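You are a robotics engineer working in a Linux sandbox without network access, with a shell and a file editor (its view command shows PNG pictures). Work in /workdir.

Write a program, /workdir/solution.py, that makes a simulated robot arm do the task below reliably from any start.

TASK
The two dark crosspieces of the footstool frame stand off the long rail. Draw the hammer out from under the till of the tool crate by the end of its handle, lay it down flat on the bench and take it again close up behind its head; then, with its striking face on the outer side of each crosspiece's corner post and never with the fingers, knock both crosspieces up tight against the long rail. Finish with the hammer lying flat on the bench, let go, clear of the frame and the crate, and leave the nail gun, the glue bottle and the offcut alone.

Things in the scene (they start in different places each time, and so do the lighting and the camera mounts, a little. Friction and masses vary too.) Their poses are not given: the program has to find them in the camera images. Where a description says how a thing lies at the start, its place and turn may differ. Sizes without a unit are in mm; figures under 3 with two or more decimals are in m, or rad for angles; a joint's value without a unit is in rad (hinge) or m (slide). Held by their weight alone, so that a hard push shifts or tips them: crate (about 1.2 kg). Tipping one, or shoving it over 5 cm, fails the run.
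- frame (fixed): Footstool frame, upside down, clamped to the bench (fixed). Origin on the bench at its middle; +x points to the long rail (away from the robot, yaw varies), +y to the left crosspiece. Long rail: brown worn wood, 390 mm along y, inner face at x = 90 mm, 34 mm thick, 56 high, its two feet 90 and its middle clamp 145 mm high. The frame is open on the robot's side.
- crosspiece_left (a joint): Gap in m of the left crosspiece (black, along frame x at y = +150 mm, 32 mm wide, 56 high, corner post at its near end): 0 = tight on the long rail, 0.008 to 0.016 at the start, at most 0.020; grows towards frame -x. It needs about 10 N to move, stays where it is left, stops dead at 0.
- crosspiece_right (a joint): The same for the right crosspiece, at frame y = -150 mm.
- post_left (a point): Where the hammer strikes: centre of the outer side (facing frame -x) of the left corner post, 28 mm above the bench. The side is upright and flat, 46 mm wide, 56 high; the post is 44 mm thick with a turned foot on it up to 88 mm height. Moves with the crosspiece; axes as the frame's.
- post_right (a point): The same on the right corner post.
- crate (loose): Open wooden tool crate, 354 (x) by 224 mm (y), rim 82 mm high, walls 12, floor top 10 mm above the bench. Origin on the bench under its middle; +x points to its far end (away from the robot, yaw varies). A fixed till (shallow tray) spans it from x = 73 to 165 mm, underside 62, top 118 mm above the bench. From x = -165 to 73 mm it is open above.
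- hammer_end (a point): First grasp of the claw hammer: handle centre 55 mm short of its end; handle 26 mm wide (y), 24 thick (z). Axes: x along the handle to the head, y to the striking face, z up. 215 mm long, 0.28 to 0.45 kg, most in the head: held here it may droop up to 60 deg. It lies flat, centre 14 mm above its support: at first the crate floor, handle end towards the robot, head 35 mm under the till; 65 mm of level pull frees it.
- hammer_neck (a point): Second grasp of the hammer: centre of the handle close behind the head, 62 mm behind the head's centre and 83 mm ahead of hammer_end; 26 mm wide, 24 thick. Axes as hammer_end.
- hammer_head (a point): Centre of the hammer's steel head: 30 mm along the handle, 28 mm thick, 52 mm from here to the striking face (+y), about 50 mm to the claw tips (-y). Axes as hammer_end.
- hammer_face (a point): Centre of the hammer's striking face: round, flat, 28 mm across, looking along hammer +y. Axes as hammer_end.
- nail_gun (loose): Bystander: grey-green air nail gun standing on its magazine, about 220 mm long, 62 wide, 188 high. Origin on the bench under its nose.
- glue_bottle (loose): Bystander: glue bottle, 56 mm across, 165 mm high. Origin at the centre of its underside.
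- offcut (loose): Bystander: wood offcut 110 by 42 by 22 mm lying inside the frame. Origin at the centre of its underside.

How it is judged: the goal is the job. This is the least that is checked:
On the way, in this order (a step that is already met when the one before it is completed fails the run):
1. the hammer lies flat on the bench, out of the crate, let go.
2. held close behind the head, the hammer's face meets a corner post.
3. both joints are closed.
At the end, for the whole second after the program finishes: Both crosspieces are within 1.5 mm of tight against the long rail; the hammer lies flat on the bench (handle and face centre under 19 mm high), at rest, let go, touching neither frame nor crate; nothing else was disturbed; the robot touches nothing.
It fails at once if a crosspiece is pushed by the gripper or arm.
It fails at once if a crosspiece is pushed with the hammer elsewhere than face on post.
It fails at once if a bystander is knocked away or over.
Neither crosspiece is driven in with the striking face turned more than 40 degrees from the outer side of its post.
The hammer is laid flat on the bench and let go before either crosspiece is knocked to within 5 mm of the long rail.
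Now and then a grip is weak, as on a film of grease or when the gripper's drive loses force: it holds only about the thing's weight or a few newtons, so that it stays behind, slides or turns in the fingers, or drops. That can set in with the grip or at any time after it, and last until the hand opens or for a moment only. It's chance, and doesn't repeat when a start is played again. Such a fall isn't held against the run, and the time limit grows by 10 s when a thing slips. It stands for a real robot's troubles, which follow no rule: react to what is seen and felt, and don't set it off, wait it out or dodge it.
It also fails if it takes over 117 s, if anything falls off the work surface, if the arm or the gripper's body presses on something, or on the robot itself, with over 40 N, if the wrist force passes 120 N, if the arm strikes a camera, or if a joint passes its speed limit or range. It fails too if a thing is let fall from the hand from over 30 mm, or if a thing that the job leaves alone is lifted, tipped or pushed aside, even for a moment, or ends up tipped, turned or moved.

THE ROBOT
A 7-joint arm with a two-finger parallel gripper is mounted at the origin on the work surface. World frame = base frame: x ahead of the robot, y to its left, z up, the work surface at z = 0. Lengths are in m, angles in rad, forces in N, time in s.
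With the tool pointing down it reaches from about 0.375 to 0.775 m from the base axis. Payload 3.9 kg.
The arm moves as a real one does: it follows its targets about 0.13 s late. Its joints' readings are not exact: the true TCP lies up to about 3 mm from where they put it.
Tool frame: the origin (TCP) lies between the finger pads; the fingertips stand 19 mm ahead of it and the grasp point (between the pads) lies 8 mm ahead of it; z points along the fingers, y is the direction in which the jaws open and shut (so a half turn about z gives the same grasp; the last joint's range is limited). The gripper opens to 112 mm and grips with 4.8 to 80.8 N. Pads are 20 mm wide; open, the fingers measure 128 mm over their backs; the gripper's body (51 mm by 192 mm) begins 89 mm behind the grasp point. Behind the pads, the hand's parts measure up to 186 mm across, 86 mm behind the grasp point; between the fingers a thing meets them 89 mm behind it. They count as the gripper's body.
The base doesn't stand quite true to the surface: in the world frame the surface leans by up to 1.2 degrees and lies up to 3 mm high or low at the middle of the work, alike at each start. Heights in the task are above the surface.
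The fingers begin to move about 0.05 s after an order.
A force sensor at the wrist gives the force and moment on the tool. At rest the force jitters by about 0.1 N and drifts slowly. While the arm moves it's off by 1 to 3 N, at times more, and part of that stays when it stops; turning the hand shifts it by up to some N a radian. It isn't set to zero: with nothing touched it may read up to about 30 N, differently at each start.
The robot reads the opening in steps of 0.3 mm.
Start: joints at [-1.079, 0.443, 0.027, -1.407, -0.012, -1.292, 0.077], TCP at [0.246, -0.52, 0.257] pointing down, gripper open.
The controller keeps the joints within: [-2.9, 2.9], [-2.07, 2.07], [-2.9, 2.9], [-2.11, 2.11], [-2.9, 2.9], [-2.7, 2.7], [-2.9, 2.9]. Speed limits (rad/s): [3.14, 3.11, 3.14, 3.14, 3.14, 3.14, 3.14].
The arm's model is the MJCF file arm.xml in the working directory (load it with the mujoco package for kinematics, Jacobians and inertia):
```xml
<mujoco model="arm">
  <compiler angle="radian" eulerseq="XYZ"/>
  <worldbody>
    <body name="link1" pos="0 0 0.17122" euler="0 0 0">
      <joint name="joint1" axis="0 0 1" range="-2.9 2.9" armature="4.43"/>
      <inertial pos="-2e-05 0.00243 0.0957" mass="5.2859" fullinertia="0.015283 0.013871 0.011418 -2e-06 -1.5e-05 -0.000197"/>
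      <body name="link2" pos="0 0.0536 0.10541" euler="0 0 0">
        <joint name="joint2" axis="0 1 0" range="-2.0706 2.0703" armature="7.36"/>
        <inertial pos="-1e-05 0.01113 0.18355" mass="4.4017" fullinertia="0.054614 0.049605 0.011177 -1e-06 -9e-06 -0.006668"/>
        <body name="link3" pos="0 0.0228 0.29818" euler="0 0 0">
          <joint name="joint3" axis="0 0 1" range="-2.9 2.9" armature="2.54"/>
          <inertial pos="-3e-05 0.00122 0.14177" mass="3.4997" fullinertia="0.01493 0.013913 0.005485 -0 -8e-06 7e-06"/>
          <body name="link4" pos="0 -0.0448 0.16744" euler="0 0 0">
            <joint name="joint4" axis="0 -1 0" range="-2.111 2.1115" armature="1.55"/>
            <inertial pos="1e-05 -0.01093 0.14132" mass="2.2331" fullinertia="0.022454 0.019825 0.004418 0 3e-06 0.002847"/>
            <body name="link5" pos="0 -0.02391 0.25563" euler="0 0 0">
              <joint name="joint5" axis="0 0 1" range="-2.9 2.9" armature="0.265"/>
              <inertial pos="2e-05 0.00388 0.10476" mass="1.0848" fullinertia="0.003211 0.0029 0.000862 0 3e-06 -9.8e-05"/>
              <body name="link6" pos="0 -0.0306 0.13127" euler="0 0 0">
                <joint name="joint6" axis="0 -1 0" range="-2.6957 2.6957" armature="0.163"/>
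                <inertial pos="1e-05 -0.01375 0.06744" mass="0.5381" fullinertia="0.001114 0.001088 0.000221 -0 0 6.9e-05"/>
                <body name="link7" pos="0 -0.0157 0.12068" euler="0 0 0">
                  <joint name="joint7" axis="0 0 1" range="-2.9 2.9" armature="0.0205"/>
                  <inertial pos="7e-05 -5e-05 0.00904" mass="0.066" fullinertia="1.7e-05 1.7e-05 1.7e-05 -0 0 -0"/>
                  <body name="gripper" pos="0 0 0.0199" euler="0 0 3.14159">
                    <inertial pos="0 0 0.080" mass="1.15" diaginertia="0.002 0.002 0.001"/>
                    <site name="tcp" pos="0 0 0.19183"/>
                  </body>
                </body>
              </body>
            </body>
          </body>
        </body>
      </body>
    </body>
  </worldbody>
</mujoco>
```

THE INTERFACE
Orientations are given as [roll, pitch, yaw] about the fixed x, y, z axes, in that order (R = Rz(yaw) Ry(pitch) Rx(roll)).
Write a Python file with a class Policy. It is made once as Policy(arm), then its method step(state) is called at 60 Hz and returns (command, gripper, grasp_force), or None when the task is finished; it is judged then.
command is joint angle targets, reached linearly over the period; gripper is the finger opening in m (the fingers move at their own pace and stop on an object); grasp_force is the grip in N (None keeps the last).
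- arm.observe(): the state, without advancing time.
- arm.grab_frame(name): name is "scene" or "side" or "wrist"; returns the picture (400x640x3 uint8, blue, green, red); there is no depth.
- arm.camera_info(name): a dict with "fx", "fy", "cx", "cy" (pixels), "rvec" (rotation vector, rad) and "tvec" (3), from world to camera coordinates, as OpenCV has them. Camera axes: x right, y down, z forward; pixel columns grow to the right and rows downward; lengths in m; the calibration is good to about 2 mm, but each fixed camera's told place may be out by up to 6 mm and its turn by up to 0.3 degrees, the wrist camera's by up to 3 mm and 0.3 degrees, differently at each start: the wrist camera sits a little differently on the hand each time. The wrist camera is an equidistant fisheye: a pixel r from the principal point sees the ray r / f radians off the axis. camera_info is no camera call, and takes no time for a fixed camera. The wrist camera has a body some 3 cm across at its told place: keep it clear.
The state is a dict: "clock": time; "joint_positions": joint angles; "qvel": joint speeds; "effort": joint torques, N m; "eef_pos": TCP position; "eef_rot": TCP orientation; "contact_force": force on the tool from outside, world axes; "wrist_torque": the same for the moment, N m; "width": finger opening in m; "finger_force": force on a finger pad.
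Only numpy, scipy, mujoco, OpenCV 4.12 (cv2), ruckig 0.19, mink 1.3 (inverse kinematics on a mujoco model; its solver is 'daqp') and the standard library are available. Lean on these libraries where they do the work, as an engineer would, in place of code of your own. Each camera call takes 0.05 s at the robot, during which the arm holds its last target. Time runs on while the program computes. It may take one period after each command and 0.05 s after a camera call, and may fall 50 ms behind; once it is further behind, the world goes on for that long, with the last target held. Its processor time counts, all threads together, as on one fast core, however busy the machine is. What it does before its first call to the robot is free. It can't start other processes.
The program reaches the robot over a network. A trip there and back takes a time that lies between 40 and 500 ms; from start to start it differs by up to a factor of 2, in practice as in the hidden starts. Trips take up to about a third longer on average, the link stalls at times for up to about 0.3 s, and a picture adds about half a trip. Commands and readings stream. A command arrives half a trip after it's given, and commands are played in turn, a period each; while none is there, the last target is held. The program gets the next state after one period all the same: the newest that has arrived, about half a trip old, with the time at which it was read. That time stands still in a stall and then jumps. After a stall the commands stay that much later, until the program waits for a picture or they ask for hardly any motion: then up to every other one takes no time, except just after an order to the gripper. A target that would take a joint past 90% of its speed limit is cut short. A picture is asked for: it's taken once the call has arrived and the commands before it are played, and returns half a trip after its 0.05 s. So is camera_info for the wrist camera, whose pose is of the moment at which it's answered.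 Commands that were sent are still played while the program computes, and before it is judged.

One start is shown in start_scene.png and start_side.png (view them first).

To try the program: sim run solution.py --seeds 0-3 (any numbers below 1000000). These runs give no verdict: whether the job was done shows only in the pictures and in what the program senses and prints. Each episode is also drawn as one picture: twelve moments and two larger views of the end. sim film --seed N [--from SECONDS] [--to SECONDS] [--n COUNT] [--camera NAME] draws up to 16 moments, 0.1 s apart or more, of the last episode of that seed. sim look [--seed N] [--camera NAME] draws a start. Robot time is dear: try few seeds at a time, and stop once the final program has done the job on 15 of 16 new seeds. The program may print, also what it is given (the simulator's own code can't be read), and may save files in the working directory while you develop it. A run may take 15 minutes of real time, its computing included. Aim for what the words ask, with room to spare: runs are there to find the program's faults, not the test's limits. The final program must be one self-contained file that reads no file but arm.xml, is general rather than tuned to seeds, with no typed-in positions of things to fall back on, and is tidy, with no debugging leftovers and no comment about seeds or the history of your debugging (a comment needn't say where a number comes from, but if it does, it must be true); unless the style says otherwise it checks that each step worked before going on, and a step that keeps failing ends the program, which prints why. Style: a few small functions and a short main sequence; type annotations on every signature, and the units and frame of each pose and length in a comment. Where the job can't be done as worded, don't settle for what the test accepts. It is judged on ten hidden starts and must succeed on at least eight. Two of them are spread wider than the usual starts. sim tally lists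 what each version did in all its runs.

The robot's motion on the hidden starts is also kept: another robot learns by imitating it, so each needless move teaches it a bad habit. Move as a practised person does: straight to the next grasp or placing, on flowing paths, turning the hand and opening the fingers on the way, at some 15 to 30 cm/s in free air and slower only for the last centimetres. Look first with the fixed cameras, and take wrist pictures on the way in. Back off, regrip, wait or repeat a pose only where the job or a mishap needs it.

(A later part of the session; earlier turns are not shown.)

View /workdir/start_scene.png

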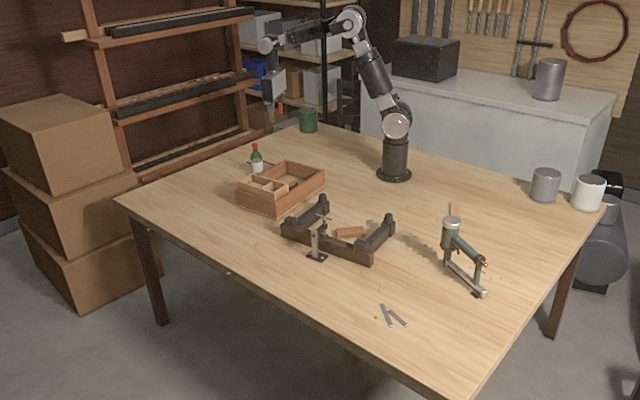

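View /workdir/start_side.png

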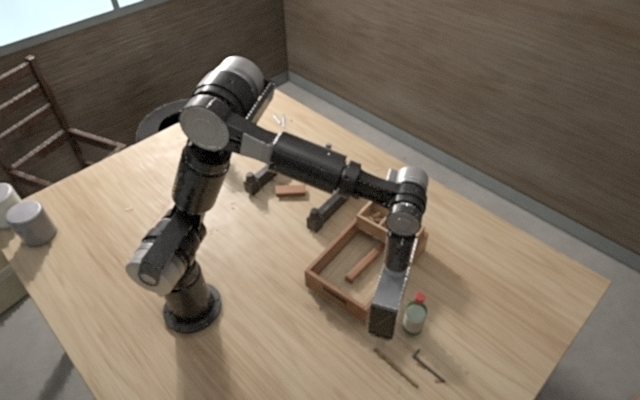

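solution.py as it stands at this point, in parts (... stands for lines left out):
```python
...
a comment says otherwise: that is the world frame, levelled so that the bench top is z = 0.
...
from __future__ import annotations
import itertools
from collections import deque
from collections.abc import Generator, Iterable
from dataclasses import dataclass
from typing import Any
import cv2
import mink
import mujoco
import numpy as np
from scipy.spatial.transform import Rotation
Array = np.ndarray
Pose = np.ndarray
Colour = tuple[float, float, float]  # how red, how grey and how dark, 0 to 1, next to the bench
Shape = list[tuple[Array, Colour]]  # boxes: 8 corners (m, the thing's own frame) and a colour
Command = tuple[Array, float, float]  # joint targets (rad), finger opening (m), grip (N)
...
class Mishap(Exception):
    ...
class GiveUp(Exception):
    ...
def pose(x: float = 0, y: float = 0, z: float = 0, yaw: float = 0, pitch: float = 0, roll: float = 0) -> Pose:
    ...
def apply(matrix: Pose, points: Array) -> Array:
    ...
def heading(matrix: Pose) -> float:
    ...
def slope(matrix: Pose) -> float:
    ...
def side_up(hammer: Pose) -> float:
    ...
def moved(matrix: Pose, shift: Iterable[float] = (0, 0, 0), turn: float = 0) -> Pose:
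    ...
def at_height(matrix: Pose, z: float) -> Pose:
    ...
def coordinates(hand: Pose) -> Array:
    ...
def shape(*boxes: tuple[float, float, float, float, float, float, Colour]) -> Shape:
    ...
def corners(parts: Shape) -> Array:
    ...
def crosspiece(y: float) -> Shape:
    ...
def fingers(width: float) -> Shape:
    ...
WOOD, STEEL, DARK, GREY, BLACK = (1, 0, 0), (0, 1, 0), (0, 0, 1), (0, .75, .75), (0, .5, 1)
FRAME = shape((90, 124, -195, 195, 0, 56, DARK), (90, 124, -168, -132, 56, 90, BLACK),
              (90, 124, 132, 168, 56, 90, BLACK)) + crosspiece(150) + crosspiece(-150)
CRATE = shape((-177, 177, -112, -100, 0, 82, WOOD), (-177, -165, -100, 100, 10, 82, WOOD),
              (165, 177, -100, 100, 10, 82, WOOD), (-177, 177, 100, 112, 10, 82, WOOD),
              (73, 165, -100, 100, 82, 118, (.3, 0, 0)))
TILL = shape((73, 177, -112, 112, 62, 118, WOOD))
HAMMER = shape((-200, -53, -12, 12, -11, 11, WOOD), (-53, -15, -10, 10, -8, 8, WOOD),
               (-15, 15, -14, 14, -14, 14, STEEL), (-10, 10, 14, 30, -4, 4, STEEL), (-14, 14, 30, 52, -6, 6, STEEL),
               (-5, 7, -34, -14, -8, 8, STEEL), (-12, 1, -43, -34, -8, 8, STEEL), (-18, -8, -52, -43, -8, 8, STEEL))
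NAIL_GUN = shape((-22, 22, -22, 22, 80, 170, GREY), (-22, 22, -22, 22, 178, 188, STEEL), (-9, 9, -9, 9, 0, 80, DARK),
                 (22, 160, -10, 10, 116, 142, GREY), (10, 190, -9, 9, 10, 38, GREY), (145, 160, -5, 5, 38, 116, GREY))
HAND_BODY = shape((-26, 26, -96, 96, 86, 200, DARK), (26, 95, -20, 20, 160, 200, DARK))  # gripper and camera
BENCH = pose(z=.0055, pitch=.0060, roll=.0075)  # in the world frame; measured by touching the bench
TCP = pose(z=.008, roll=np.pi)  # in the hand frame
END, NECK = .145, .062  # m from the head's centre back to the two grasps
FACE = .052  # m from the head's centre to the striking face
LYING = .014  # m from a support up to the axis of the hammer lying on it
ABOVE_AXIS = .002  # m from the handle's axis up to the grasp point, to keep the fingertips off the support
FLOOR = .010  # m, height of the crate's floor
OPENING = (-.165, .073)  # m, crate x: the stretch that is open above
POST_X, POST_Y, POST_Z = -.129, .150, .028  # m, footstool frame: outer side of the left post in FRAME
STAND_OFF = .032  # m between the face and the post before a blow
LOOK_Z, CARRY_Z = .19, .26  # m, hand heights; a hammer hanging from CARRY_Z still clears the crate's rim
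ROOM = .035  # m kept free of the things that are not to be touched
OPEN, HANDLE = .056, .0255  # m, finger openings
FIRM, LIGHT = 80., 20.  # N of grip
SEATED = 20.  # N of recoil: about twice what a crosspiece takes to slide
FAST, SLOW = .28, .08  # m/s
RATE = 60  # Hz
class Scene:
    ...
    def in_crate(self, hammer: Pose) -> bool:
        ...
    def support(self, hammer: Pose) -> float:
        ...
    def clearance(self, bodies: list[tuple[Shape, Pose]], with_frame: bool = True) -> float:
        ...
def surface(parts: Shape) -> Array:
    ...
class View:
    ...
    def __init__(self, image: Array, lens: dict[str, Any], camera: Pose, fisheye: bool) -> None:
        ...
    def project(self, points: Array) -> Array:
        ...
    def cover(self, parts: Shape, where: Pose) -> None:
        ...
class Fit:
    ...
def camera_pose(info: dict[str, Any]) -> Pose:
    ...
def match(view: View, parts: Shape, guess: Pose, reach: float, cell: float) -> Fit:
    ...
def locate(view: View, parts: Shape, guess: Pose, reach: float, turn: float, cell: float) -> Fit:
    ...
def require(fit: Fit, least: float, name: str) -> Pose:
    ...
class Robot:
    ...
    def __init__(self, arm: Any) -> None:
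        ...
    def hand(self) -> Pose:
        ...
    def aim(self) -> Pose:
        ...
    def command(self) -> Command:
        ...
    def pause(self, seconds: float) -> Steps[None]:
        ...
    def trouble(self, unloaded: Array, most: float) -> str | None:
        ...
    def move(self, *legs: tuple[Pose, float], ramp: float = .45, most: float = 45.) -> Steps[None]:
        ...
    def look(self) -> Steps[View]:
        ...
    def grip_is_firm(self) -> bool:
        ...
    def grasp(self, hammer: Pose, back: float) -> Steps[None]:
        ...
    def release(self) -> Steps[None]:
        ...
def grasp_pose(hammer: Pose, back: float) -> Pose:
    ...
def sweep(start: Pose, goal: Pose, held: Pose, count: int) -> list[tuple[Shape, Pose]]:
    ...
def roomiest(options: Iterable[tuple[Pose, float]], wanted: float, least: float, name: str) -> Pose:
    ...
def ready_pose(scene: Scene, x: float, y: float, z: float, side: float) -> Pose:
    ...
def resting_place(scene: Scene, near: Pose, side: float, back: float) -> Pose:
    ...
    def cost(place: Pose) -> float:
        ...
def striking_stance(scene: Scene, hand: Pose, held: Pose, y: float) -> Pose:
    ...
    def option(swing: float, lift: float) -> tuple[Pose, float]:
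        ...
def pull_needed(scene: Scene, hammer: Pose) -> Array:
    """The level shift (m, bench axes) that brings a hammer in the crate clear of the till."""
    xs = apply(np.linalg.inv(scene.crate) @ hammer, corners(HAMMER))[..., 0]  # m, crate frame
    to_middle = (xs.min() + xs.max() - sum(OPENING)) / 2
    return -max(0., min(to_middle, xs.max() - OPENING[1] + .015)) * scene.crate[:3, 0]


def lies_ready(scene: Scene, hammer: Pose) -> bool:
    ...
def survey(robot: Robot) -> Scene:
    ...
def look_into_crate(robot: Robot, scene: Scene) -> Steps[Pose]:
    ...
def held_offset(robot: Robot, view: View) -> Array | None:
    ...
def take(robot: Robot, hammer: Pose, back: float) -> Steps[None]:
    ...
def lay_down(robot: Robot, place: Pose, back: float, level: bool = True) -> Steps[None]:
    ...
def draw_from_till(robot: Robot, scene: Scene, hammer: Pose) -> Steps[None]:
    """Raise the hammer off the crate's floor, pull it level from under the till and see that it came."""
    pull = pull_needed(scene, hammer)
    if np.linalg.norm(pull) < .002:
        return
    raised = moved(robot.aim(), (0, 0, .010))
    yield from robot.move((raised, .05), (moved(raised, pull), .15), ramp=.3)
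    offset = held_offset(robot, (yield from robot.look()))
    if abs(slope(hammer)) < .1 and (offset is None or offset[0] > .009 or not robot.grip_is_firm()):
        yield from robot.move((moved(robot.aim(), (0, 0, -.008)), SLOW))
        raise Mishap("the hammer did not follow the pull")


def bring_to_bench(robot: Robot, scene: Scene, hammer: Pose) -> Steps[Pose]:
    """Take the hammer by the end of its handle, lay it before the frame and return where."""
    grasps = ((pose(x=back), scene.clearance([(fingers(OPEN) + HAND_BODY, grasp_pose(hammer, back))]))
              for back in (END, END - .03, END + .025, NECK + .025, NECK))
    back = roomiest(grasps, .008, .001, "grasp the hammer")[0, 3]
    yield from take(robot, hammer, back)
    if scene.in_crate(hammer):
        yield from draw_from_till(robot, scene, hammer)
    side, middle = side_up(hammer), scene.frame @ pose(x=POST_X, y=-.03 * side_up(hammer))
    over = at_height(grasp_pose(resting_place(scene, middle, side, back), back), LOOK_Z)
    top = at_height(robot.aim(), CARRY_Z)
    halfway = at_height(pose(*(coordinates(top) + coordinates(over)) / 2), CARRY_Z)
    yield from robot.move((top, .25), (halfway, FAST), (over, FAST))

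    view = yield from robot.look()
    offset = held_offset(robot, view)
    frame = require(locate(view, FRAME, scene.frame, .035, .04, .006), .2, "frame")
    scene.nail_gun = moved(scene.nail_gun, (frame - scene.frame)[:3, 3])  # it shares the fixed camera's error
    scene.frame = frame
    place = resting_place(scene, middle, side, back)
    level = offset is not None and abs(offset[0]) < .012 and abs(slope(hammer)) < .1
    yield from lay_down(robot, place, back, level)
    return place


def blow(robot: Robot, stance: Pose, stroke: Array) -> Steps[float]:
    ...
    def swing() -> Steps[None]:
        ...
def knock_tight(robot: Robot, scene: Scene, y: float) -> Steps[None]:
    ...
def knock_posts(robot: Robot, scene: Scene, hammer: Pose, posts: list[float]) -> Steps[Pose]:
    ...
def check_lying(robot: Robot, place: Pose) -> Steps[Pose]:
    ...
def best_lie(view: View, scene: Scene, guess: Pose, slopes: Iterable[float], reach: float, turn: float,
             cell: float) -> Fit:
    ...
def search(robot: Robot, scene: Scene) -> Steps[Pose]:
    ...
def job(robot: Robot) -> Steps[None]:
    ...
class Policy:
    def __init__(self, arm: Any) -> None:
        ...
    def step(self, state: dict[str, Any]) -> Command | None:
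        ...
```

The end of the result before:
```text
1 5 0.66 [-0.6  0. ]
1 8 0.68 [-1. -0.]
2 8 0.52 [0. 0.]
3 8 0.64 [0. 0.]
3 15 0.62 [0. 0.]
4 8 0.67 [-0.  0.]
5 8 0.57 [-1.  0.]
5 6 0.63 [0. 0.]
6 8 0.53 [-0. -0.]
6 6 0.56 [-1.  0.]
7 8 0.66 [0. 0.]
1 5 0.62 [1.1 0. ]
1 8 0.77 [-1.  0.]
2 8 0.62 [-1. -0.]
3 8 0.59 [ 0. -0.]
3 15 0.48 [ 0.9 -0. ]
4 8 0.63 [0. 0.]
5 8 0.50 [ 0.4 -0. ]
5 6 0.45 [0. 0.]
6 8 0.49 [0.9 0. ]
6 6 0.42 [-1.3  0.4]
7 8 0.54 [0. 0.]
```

```bash
cd /workdir; sed -i 's/offset\[0\] > .009/offset[0] > .012/; s/abs(offset\[0\]) < .012 and/abs(offset[0]) < .014 and/; s|to_middle = (xs.min() + xs.max() - sum(OPENING)) / 2|to_middle = (xs.min() + xs.max() - sum(OPENING)) / 2 + .002|' solution.py; cat solution.py dev/hook.py > dev/run.py; sim run dev/run.py --seeds 8-13
```

```text
seed 8: ran (28.81 s, 0.49 s of it while the program computed)
  peaks (forces smoothed over 0.04 s; joint_speed as a share of its limit): {'wrist_N': 42.78, 'joint_speed': 0.52}
  printed:
      0.2 v0 crate 0.68 d=(-44.7,-388.1,-0.244) at (0.530,-0.388,-0.24) lag 0.0 cpu 0.24
      0.2 v0 frame 0.40 d=(36.0,96.0,0.038) at (0.611,0.096,0.04) lag 0.0 cpu 0.20
      0.2 v0 gun 0.26 d=(-30.1,-10.0,1.294) at (0.566,0.505,1.33) lag 0.0 cpu 0.28
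      3.4 v1 crate 0.50 d=(-7.2,3.2,-0.019) at (0.524,-0.383,-0.26) lag 0.6 cpu 0.14
      3.4 v1 hammer 0.61 d=(1.2,-2.8,-0.056) at (0.629,-0.414,-0.32) lag 0.6 cpu 0.19
      5.8 finger force 60.0 width 0.0255
      6.5 finger force 80.2 width 0.0255
      7.3 v2 hammer 0.49 d=(6.6,1.1,-0.000) at (0.572,-0.398,-0.32) lag 0.8 cpu 0.06
     11.4 v3 hammer 0.63 d=(9.9,0.6,-0.000) at (0.394,0.002,-1.53) lag 0.7 cpu 0.05
     11.4 v3 frame 0.54 d=(-6.7,-3.2,-0.010) at (0.604,0.093,0.03) lag 0.7 cpu 0.15
     15.3 v4 hammer 0.70 d=(9.3,-0.9,-0.006) at (0.351,0.151,-1.55) lag 0.7 cpu 0.10
          stance -0.15 yaw -1.57 slope -0.00 gun [-0.034  0.41 ] cpu 0.01
     19.2 v5 hammer 0.60 d=(0.4,1.0,-0.000) at (0.396,-0.063,-1.54) lag 0.8 cpu 0.06
     19.2 v5 post 0.64 d=(-0.1,1.4,-0.000) at (0.608,-0.056,0.03) lag 0.8 cpu 0.04
     20.7 BLOW stroke 60.0 went 44.6 recoil 27.7 wmax 25.5
          stance 0.15 yaw -1.57 slope -0.00 gun [-0.034  0.41 ] cpu 0.02
     23.1 v6 hammer 0.60 d=(0.4,0.4,-0.000) at (0.388,0.236,-1.54) lag 0.8 cpu 0.06
     23.1 v6 post 0.65 d=(-1.4,2.4,-0.000) at (0.599,0.245,0.03) lag 0.8 cpu 0.04
     24.7 BLOW stroke 59.1 went 42.4 recoil 34.6 wmax 25.5
     27.2 v7 hammer 0.70 d=(0.6,-0.0,-0.013) at (0.379,0.261,-1.56) lag 0.2 cpu 0.15
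    done: both crosspieces are tight and the hammer lies on the bench
    saved runs/1799218269.194_8977.pkl
seed 9: ran (26.86 s, 0.36 s of it while the program computed)
  peaks (forces smoothed over 0.04 s; joint_speed as a share of its limit): {'wrist_N': 23.57, 'joint_speed': 0.45}
  printed:
      0.1 v0 crate 0.69 d=(-12.9,-236.5,0.131) at (0.562,-0.237,0.13) lag 0.0 cpu 0.24
      0.1 v0 frame 0.58 d=(60.2,219.4,0.150) at (0.635,0.219,0.15) lag 0.0 cpu 0.21
      0.1 v0 gun 0.34 d=(-11.6,-86.7,1.369) at (0.574,0.547,1.52) lag 0.0 cpu 0.31
      3.2 v1 crate 0.50 d=(-11.0,-17.0,-0.019) at (0.553,-0.255,0.11) lag 0.8 cpu 0.18
      3.2 v1 hammer 0.67 d=(2.1,0.5,-0.081) at (0.663,-0.242,0.03) lag 0.8 cpu 0.26
      6.0 finger force 52.5 width 0.0258
      6.4 finger force 80.0 width 0.0255
      7.0 v2 hammer 0.47 d=(3.0,-1.0,-0.000) at (0.599,-0.250,0.03) lag 0.8 cpu 0.06
     10.8 v3 hammer 0.53 d=(3.0,-1.4,-0.000) at (0.427,0.108,-1.42) lag 2.0 cpu 0.06
     10.8 v3 frame 0.46 d=(-3.3,-16.0,-0.020) at (0.634,0.203,0.13) lag 2.0 cpu 0.16
     14.4 v4 hammer 0.56 d=(-0.8,-1.4,0.006) at (0.423,0.101,-1.43) lag 0.9 cpu 0.11
          stance -0.15 yaw -1.57 slope -0.00 gun [-0.018  0.333] cpu 0.02
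     17.6 v5 hammer 0.49 d=(-0.9,-0.0,0.000) at (0.442,0.029,-1.44) lag 0.9 cpu 0.05
     17.6 v5 post 0.31 d=(-1.4,2.4,0.000) at (0.652,0.057,0.13) lag 0.9 cpu 0.04
     19.0 BLOW stroke 59.6 went 49.2 recoil 23.4 wmax 25.5
          stance 0.15 yaw -1.57 slope -0.00 gun [-0.018  0.333] cpu 0.02
     21.4 v6 hammer 0.44 d=(-0.0,0.0,-0.000) at (0.403,0.325,-1.44) lag 1.3 cpu 0.05
     21.4 v6 post 0.23 d=(-3.0,3.0,0.000) at (0.611,0.354,0.13) lag 1.3 cpu 0.04
     22.9 BLOW stroke 58.0 went 47.9 recoil 21.8 wmax 25.5
     25.3 v7 hammer 0.55 d=(-1.0,-2.0,-0.006) at (0.390,0.349,-1.45) lag 0.9 cpu 0.13
    done: both crosspieces are tight and the hammer lies on the bench
    saved runs/1799218269.770_8978.pkl
seed 10: ran (28.22 s, 0.38 s of it while the program computed)
  peaks (forces smoothed over 0.04 s; joint_speed as a share of its limit): {'wrist_N': 25.47, 'joint_speed': 0.5}
  printed:
      0.2 v0 crate 0.64 d=(-73.1,-344.5,0.056) at (0.502,-0.344,0.06) lag 0.0 cpu 0.27
      0.2 v0 frame 0.32 d=(76.1,52.7,-0.187) at (0.651,0.053,-0.19) lag 0.0 cpu 0.22
      0.2 v0 gun 0.24 d=(-170.8,28.3,1.650) at (0.567,0.525,1.46) lag 0.0 cpu 0.32
      3.2 v1 crate 0.56 d=(-12.9,-17.4,-0.025) at (0.490,-0.363,0.03) lag 0.8 cpu 0.18
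      3.2 v1 hammer 0.58 d=(-0.0,16.2,-0.019) at (0.597,-0.343,0.01) lag 0.8 cpu 0.26
      7.5 v2 hammer 0.48 d=(1.7,1.4,-0.000) at (0.536,-0.343,0.01) lag 0.7 cpu 0.06
     11.5 v3 hammer 0.67 d=(5.0,1.4,-0.000) at (0.420,0.014,-1.76) lag 1.4 cpu 0.04
     11.5 v3 frame 0.51 d=(0.7,-19.2,0.005) at (0.648,0.034,-0.18) lag 1.4 cpu 0.16
     15.2 v4 hammer 0.68 d=(-0.1,1.2,-0.025) at (0.418,-0.000,-1.78) lag 0.9 cpu 0.15
          stance -0.15 yaw -1.57 slope -0.00 gun [-0.169  0.449] cpu 0.02
     18.5 v5 hammer 0.54 d=(-1.0,1.4,-0.000) at (0.413,-0.074,-1.75) lag 0.4 cpu 0.06
     18.5 v5 post 0.58 d=(-4.4,2.0,-0.000) at (0.617,-0.111,-0.18) lag 0.4 cpu 0.04
     20.0 BLOW stroke 55.3 went 40.7 recoil 25.6 wmax 25.5
          stance 0.15 yaw -1.57 slope -0.00 gun [-0.169  0.449] cpu 0.01
     22.5 v6 hammer 0.51 d=(-1.0,1.4,0.000) at (0.468,0.220,-1.76) lag 1.2 cpu 0.04
     22.5 v6 post 0.55 d=(-4.0,4.4,-0.000) at (0.672,0.186,-0.18) lag 1.2 cpu 0.03
     24.0 BLOW stroke 55.6 went 43.5 recoil 23.5 wmax 25.5
     26.7 v7 hammer 0.68 d=(-1.3,1.9,-0.006) at (0.465,0.247,-1.76) lag 0.3 cpu 0.15
    done: both crosspieces are tight and the hammer lies on the bench
    saved runs/1799218269.778_8976.pkl
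seed 11: ran (66.43 s, 1.25 s of it while the program computed)
  peaks (forces smoothed over 0.04 s; joint_speed as a share of its limit): {'wrist_N': 27.69, 'joint_speed': 0.67}
  printed:
      0.2 v0 crate 0.67 d=(-54.6,-294.4,-0.019) at (0.520,-0.294,-0.02) lag 0.0 cpu 0.18
      0.2 v0 frame 0.57 d=(27.4,216.0,0.094) at (0.602,0.216,0.09) lag 0.0 cpu 0.15
      0.2 v0 gun 0.41 d=(-24.3,-187.3,1.031) at (0.556,0.445,1.13) lag 0.0 cpu 0.22
      3.0 v1 crate 0.64 d=(-4.1,6.1,-0.019) at (0.516,-0.288,-0.04) lag 0.8 cpu 0.17
      3.0 v1 hammer 0.68 d=(2.7,5.9,0.013) at (0.627,-0.287,-0.02) lag 0.8 cpu 0.21
      6.9 v2 hammer 0.53 d=(7.0,0.4,0.000) at (0.568,-0.283,-0.03) lag 1.4 cpu 0.06
     11.0 v3 hammer 0.58 d=(6.0,0.4,0.000) at (0.391,0.113,-1.48) lag 1.6 cpu 0.05
     11.0 v3 frame 0.55 d=(-2.8,9.4,-0.030) at (0.599,0.225,0.06) lag 1.6 cpu 0.15
     14.5 v4 hammer 0.68 d=(1.2,-0.0,0.006) at (0.383,0.135,-1.50) lag 0.4 cpu 0.18
          stance -0.15 yaw -1.57 slope -0.00 gun [-0.031  0.232] cpu 0.02
     17.7 v5 hammer 0.53 d=(0.0,0.0,0.000) at (0.396,0.063,-1.50) lag 1.2 cpu 0.05
     17.7 v5 post 0.50 d=(3.0,-3.0,0.000) at (0.611,0.073,0.06) lag 1.2 cpu 0.03
     19.3 BLOW stroke 64.0 went 53.2 recoil 14.6 wmax 25.5
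     20.9 BLOW stroke 71.0 went 53.3 recoil 27.9 wmax 25.5
          stance 0.15 yaw -1.57 slope 0.60 gun [-0.031  0.232] cpu 0.13
     23.3 v6 hammer 0.31 d=(0.0,-0.0,0.000) at (0.376,0.361,-1.51) lag 0.4 cpu 0.35
    the hammer has shifted in the fingers: laying it down for a new grip
     26.2 v7 hammer 0.62 d=(-1.3,-1.9,-0.013) at (0.365,0.387,-1.52) lag 0.2 cpu 0.16
          stance 0.15 yaw -1.57 slope 0.60 gun [-0.031  0.232] cpu 0.10
     29.6 v8 hammer 0.31 d=(0.0,0.0,0.000) at (0.376,0.360,-1.51) lag 1.8 cpu 0.43
    the hammer has shifted in the fingers: laying it down for a new grip
     32.7 v9 hammer 0.62 d=(-2.2,-3.2,-0.013) at (0.364,0.388,-1.52) lag 0.2 cpu 0.13
          stance 0.15 yaw -1.57 slope 0.60 gun [-0.031  0.232] cpu 0.14
     36.0 v10 hammer 0.31 d=(0.4,-0.0,0.000) at (0.375,0.360,-1.51) lag 1.9 cpu 0.45
    the hammer has shifted in the fingers: laying it down for a new grip
     39.0 v11 hammer 0.62 d=(-0.0,-3.1,-0.013) at (0.364,0.386,-1.52) lag 0.3 cpu 0.16
          stance 0.15 yaw -1.57 slope 0.60 gun [-0.031  0.232] cpu 0.16
     42.5 v12 hammer 0.32 d=(-0.5,0.0,0.000) at (0.376,0.361,-1.51) lag 1.6 cpu 0.44
    the hammer has shifted in the fingers: laying it down for a new grip
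     45.5 v13 hammer 0.61 d=(-1.4,-4.0,-0.025) at (0.363,0.387,-1.53) lag 0.4 cpu 0.14
          stance 0.15 yaw -1.57 slope 0.60 gun [-0.031  0.232] cpu 0.13
     48.9 v14 hammer 0.32 d=(-2.1,0.0,0.000) at (0.375,0.363,-1.51) lag 1.9 cpu 0.60
    the hammer has shifted in the fingers: laying it down for a new grip
     52.0 v15 hammer 0.60 d=(-1.9,-3.1,-0.013) at (0.364,0.387,-1.52) lag 0.5 cpu 0.16
          stance 0.15 yaw -1.57 slope 0.60 gun [-0.031  0.232] cpu 0.13
     55.4 v16 hammer 0.32 d=(-1.3,0.0,0.000) at (0.375,0.362,-1.51) lag 1.8 cpu 0.47
    the hammer has shifted in the fingers: laying it down for a new grip
     58.4 v17 hammer 0.61 d=(-2.6,-3.1,-0.013) at (0.364,0.388,-1.52) lag 0.2 cpu 0.15
          stance 0.15 yaw -1.57 slope 0.60 gun [-0.031  0.232] cpu 0.14
     61.8 v18 hammer 0.31 d=(0.0,-0.0,0.000) at (0.375,0.360,-1.51) lag 2.2 cpu 0.48
    the hammer has shifted in the fingers: laying it down for a new grip
     64.9 v19 hammer 0.62 d=(-0.9,-2.6,0.006) at (0.364,0.386,-1.50) lag 0.3 cpu 0.18
    stopping: too many tries have failed
    saved runs/1799218269.911_8980.pkl
seed 12: ran (71.56 s, 1.48 s of it while the program computed)
  peaks (forces smoothed over 0.04 s; joint_speed as a share of its limit): {'wrist_N': 39.6, 'joint_speed': 0.73}
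  printed:
      0.2 v0 crate 0.69 d=(-72.9,-381.9,-0.206) at (0.502,-0.382,-0.21) lag 0.0 cpu 0.18
      0.2 v0 frame 0.46 d=(20.0,239.9,-0.019) at (0.595,0.240,-0.02) lag 0.0 cpu 0.18
      0.2 v0 gun 0.42 d=(-109.2,-159.4,1.238) at (0.491,0.502,1.22) lag 0.0 cpu 0.30
      3.1 v1 crate 0.73 d=(-6.1,-7.3,-0.006) at (0.495,-0.388,-0.21) lag 0.9 cpu 0.18
      3.1 v1 hammer 0.73 d=(2.7,11.1,0.013) at (0.605,-0.400,-0.20) lag 0.9 cpu 0.22
      7.0 v2 hammer 0.64 d=(7.6,0.0,0.000) at (0.548,-0.387,-0.20) lag 1.0 cpu 0.07
     11.6 v3 hammer 0.68 d=(5.0,0.0,0.000) at (0.373,0.163,-1.59) lag 1.3 cpu 0.06
     11.6 v3 frame 0.50 d=(-14.2,-12.0,0.005) at (0.581,0.228,-0.01) lag 1.3 cpu 0.20
     15.2 v4 hammer 0.58 d=(-0.1,2.8,0.031) at (0.361,0.156,-1.55) lag 0.3 cpu 0.16
          stance -0.15 yaw -1.57 slope -0.00 gun [-0.108  0.261] cpu 0.01
     17.3 finger force 60.0 width 0.0255
     17.7 finger force 80.0 width 0.0255
     18.4 v5 hammer 0.51 d=(-1.0,-0.0,0.000) at (0.366,0.083,-1.58) lag 0.7 cpu 0.06
     18.4 v5 post 0.35 d=(-18.9,-1.0,-0.000) at (0.560,0.077,-0.01) lag 0.7 cpu 0.05
     19.8 BLOW stroke 42.1 went 33.6 recoil 10.1 wmax 25.5
     21.2 BLOW stroke 49.1 went 38.1 recoil 9.9 wmax 25.5
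     22.7 BLOW stroke 56.1 went 47.0 recoil 9.3 wmax 25.5
    the crosspiece was not felt to stop: laying it down for a new grip
     25.4 v6 hammer 0.61 d=(-0.9,0.0,-0.000) at (0.358,0.132,-1.58) lag 0.7 cpu 0.12
          stance -0.15 yaw -1.57 slope -0.00 gun [-0.108  0.261] cpu 0.01
     28.7 v7 hammer 0.53 d=(0.0,0.0,-0.000) at (0.366,0.082,-1.58) lag 0.8 cpu 0.04
     28.7 v7 post 0.40 d=(12.4,-3.0,-0.000) at (0.591,0.075,-0.01) lag 0.8 cpu 0.03
     30.4 BLOW stroke 73.4 went 49.5 recoil 39.4 wmax 25.5
          stance 0.15 yaw -1.33 slope 0.60 gun [-0.108  0.261] cpu 0.23
     32.9 v8 hammer 0.34 d=(0.0,0.0,-0.000) at (0.368,0.368,-1.34) lag 0.3 cpu 0.53
    the hammer has shifted in the fingers: laying it down for a new grip
     35.9 v9 hammer 0.61 d=(0.6,-0.6,-0.006) at (0.331,0.356,-1.59) lag 0.5 cpu 0.15
          stance 0.15 yaw -1.33 slope 0.60 gun [-0.108  0.261] cpu 0.43
     39.8 v10 hammer 0.34 d=(0.0,0.0,-0.000) at (0.367,0.369,-1.34) lag 0.6 cpu 0.47
    the hammer has shifted in the fingers: laying it down for a new grip
     42.9 v11 hammer 0.60 d=(-0.1,-2.8,-0.025) at (0.329,0.357,-1.61) lag 0.6 cpu 0.14
          stance 0.15 yaw -1.33 slope 0.60 gun [-0.108  0.261] cpu 0.41
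     44.7 finger force 45.0 width 0.0258
     45.5 finger force 80.0 width 0.0255
     46.6 v12 hammer 0.33 d=(1.2,1.0,-0.000) at (0.368,0.368,-1.34) lag 1.0 cpu 0.59
    the hammer has shifted in the fingers: laying it down for a new grip
     49.7 v13 hammer 0.59 d=(-0.1,-2.8,-0.025) at (0.329,0.357,-1.61) lag 0.7 cpu 0.17
          stance 0.15 yaw -1.33 slope 0.60 gun [-0.108  0.261] cpu 0.39
     53.4 v14 hammer 0.35 d=(-0.8,1.0,0.000) at (0.368,0.370,-1.34) lag 0.8 cpu 0.58
    the hammer has shifted in the fingers: laying it down for a new grip
     56.4 v15 hammer 0.59 d=(-0.9,-2.7,-0.019) at (0.329,0.358,-1.60) lag 0.6 cpu 0.16
          stance 0.15 yaw -1.33 slope 0.60 gun [-0.108  0.261] cpu 0.36
     60.1 v16 hammer 0.35 d=(-0.5,1.0,0.000) at (0.368,0.370,-1.34) lag 1.1 cpu 0.48
    the hammer has shifted in the fingers: laying it down for a new grip
     63.2 v17 hammer 0.60 d=(-0.9,-1.9,-0.019) at (0.329,0.357,-1.60) lag 0.5 cpu 0.16
          stance 0.15 yaw -1.33 slope 0.60 gun [-0.108  0.261] cpu 0.35
     66.8 v18 hammer 0.34 d=(-1.6,1.0,0.000) at (0.367,0.371,-1.34) lag 1.1 cpu 0.55
    the hammer has shifted in the fingers: laying it down for a new grip
     69.9 v19 hammer 0.61 d=(-1.5,-2.1,-0.006) at (0.329,0.358,-1.59) lag 0.4 cpu 0.16
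    stopping: too many tries have failed
    saved runs/1799218339.152_10636.pkl
seed 13: ran (29.49 s, 0.38 s of it while the program computed)
  peaks (forces smoothed over 0.04 s; joint_speed as a share of its limit): {'wrist_N': 34.41, 'joint_speed': 0.52}
  printed:
      0.1 v0 crate 0.69 d=(-15.2,-223.8,-0.056) at (0.560,-0.224,-0.06) lag 0.0 cpu 0.19
      0.1 v0 frame 0.60 d=(143.4,135.7,-0.075) at (0.718,0.136,-0.07) lag 0.0 cpu 0.17
      0.1 v0 gun 0.44 d=(-161.7,-63.5,1.238) at (0.584,0.503,1.16) lag 0.0 cpu 0.29
      3.2 v1 crate 0.36 d=(6.0,-2.2,-0.006) at (0.566,-0.226,-0.06) lag 0.7 cpu 0.16
      3.2 v1 hammer 0.48 d=(2.7,18.5,0.088) at (0.677,-0.215,0.03) lag 0.7 cpu 0.20
      6.8 v2 hammer 0.41 d=(4.6,0.0,-0.000) at (0.615,-0.210,0.03) lag 0.8 cpu 0.06
     10.4 v3 hammer 0.55 d=(4.4,0.0,0.000) at (0.492,0.071,-1.65) lag 2.4 cpu 0.06
     10.4 v3 frame 0.60 d=(0.1,-9.3,0.020) at (0.718,0.127,-0.05) lag 2.4 cpu 0.21
     14.1 v4 hammer 0.54 d=(-2.2,-2.7,-0.019) at (0.490,0.066,-1.64) lag 0.2 cpu 0.18
          stance -0.15 yaw -1.57 slope -0.00 gun [-0.155  0.36 ] cpu 0.01
     17.1 v5 hammer 0.50 d=(-1.0,0.0,-0.000) at (0.497,-0.009,-1.62) lag 1.9 cpu 0.06
     17.1 v5 post 0.40 d=(-4.0,1.4,-0.000) at (0.706,-0.022,-0.05) lag 1.9 cpu 0.04
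     18.6 BLOW stroke 57.0 went 48.0 recoil 16.3 wmax 25.8
     20.0 BLOW stroke 64.0 went 49.2 recoil 28.5 wmax 25.5
          stance 0.15 yaw -1.33 slope -0.00 gun [-0.155  0.36 ] cpu 0.12
     22.5 v6 hammer 0.41 d=(-0.4,-0.4,-0.000) at (0.510,0.277,-1.38) lag 1.2 cpu 0.06
     22.5 v6 post 0.43 d=(-1.4,2.4,-0.000) at (0.725,0.279,-0.05) lag 1.2 cpu 0.04
     24.0 BLOW stroke 60.2 went 49.6 recoil 19.3 wmax 25.5
     25.5 BLOW stroke 67.2 went 50.2 recoil 33.7 wmax 25.5
     28.0 v7 hammer 0.53 d=(0.0,-4.0,-0.019) at (0.503,0.314,-1.64) lag 1.1 cpu 0.19
    done: both crosspieces are tight and the hammer lies on the bench
    saved runs/1799218343.873_10832.pkl
seed 8 drawn, picture: /workdir/pics/film_26_8.png
seed 9 drawn, picture: /workdir/pics/film_26_9.png
seed 10 drawn, picture: /workdir/pics/film_26_10.png
seed 11 drawn, picture: /workdir/pics/film_26_11.png
seed 12 drawn, picture: /workdir/pics/film_26_12.png
seed 13 drawn, picture: /workdir/pics/film_26_13.png
6 run
```

```bash
cd /workdir; cd runs; mv *7025.pkl a0.pkl; mv *7026.pkl a1.pkl; mv *8977.pkl a8.pkl; mv *8978.pkl a9.pkl; mv *8976.pkl a10.pkl; mv *8980.pkl a11.pkl; mv *10636.pkl a12.pkl; mv *10832.pkl a13.pkl; cd ..
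cat > dev/lay.py <<'E'
import sys,pickle;sys.path.insert(0,'.')
from solution import *
o=[];o2=[]
for f in sys.argv[1:]:
    f,_,sel=f.partition(':');R=pickle.load(open(f'runs/{f}.pkl','rb'))
    for i in map(int,sel.split(',')):
        x=R['views'][i];v=View(*x[:4]);o.append(x[0][:280]);o2.append(np.uint8(v.layers[:280,:,2::-1]*255)[...,[0,1,2]].copy())
        cv2.putText(o2[-1],f'{f} {i}',(5,270),0,.6,(255,255,255),2)
while len(o)%3:o.append(o[0]*0);o2.append(o[0]*0)
cv2.imwrite('m.png',np.vstack([np.hstack(x[i:i+3]) for i in range(0,len(o),3) for x in(o,o2)]))
E
python dev/lay.py a12:5,7,8 a9:2,5,6 a13:1,2,6
```

View /workdir/m.png

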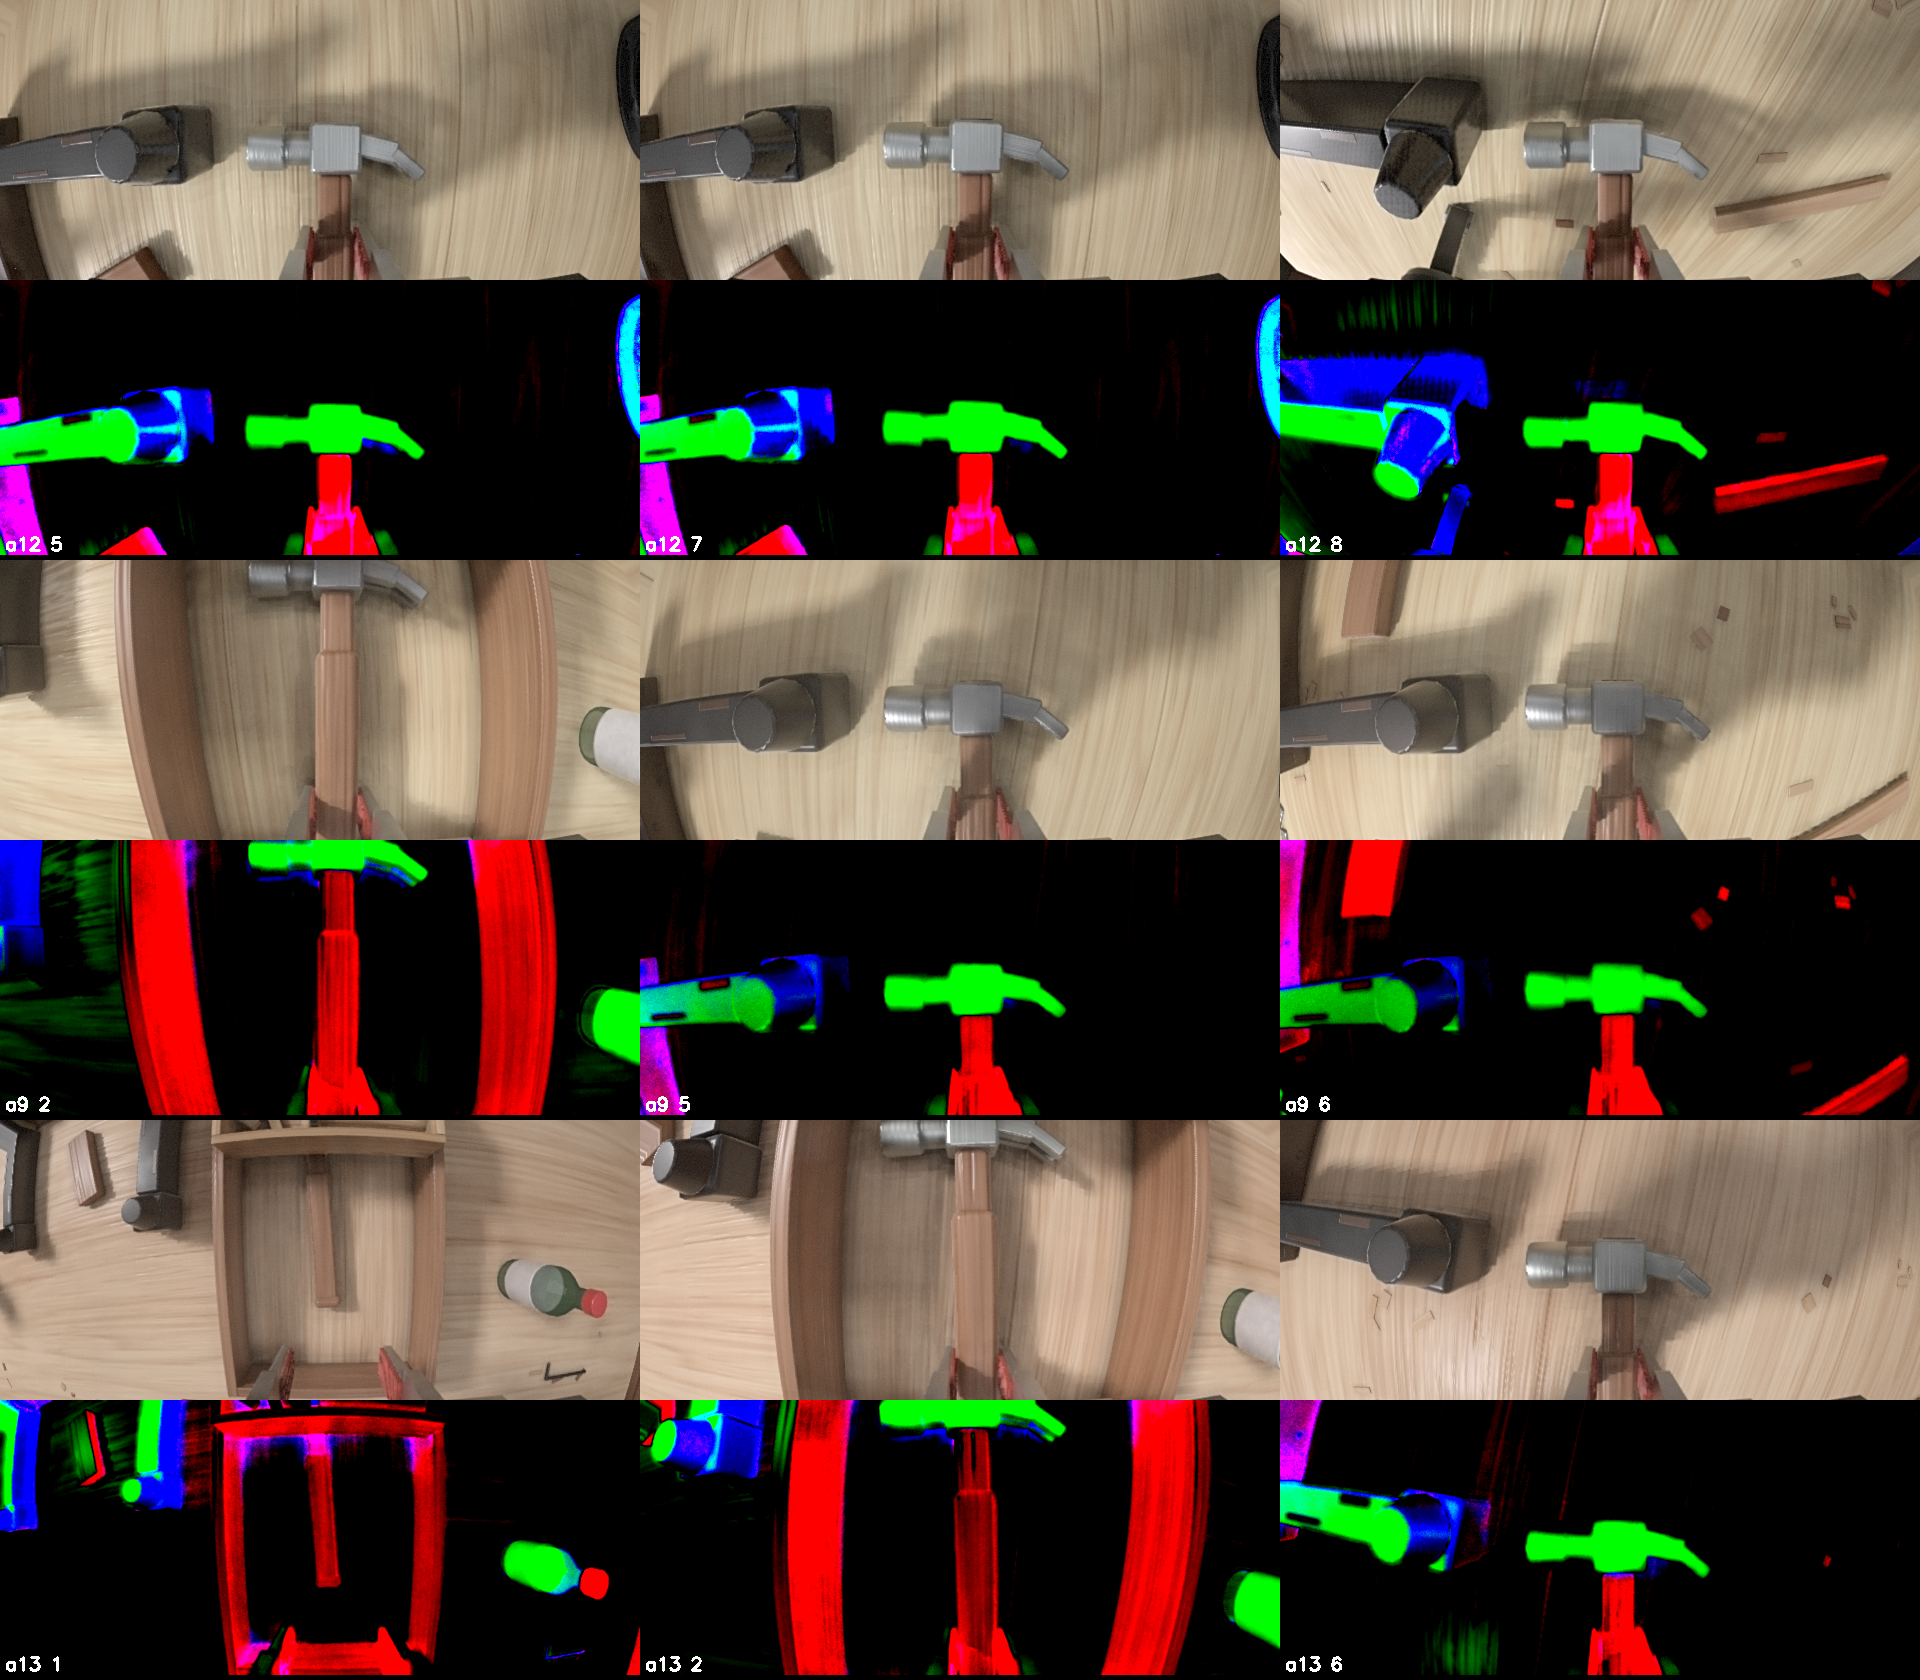

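```bash
cd /workdir; cat > dev/plot.py <<'E'
import sys,pickle;sys.path.insert(0,'.')
from solution import *
o=[]
for f in sys.argv[1:]:
    R=pickle.load(open(f'runs/{f}.pkl','rb'));L=R['log'];t=np.array([x[0]['clock'] for x in L]);T=min(t[-1],max(32,t[-1] if len(sys.argv)<4 else 0))
    img=np.full((260,1800,3),255,np.uint8)
    def line(y,c,k,y0=190): cv2.polylines(img,[np.int32(np.c_[t/T*1800,y0-np.array(y)*k])],False,c,1,cv2.LINE_AA)
    for s in range(int(T)+1): cv2.line(img,(int(s/T*1800),0),(int(s/T*1800),260),(225,)*3);cv2.putText(img,str(s),(int(s/T*1800),255),0,.35,(0,0,0))
    for v in (-10,0,10,20,30,40): cv2.line(img,(0,190-v*4),(1800,190-v*4),(225,)*3)
    F=np.array([x[0]['contact_force'] for x in L]);F-=F[0]
    line(np.hypot(F[:,0],F[:,1]),(0,0,255),4);line(F[:,2],(255,0,0),4)
    line([x[2][2,3] for x in L],(0,160,0),400);line([x[0]['width'] for x in L],(150,150,150),400)
    line([np.degrees(np.arccos(x[2][2,2])) for x in L],(200,0,200),4)
    cv2.putText(img,f+' red Fxy blue Fz (10N) green z (25mm) magenta tilt; minr %.3f maxq4 %.3f'%(min(np.hypot(*x[1][:2]) for x in L),max(abs(x[0]['joint_positions'][3]) for x in L)),(5,15),0,.5,(0,0,0));o.append(img)
cv2.imwrite('m.png',np.vstack(o))
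E
python dev/plot.py a0 a8 a9 a10 a11 a12 a13
```

View /workdir/m.png

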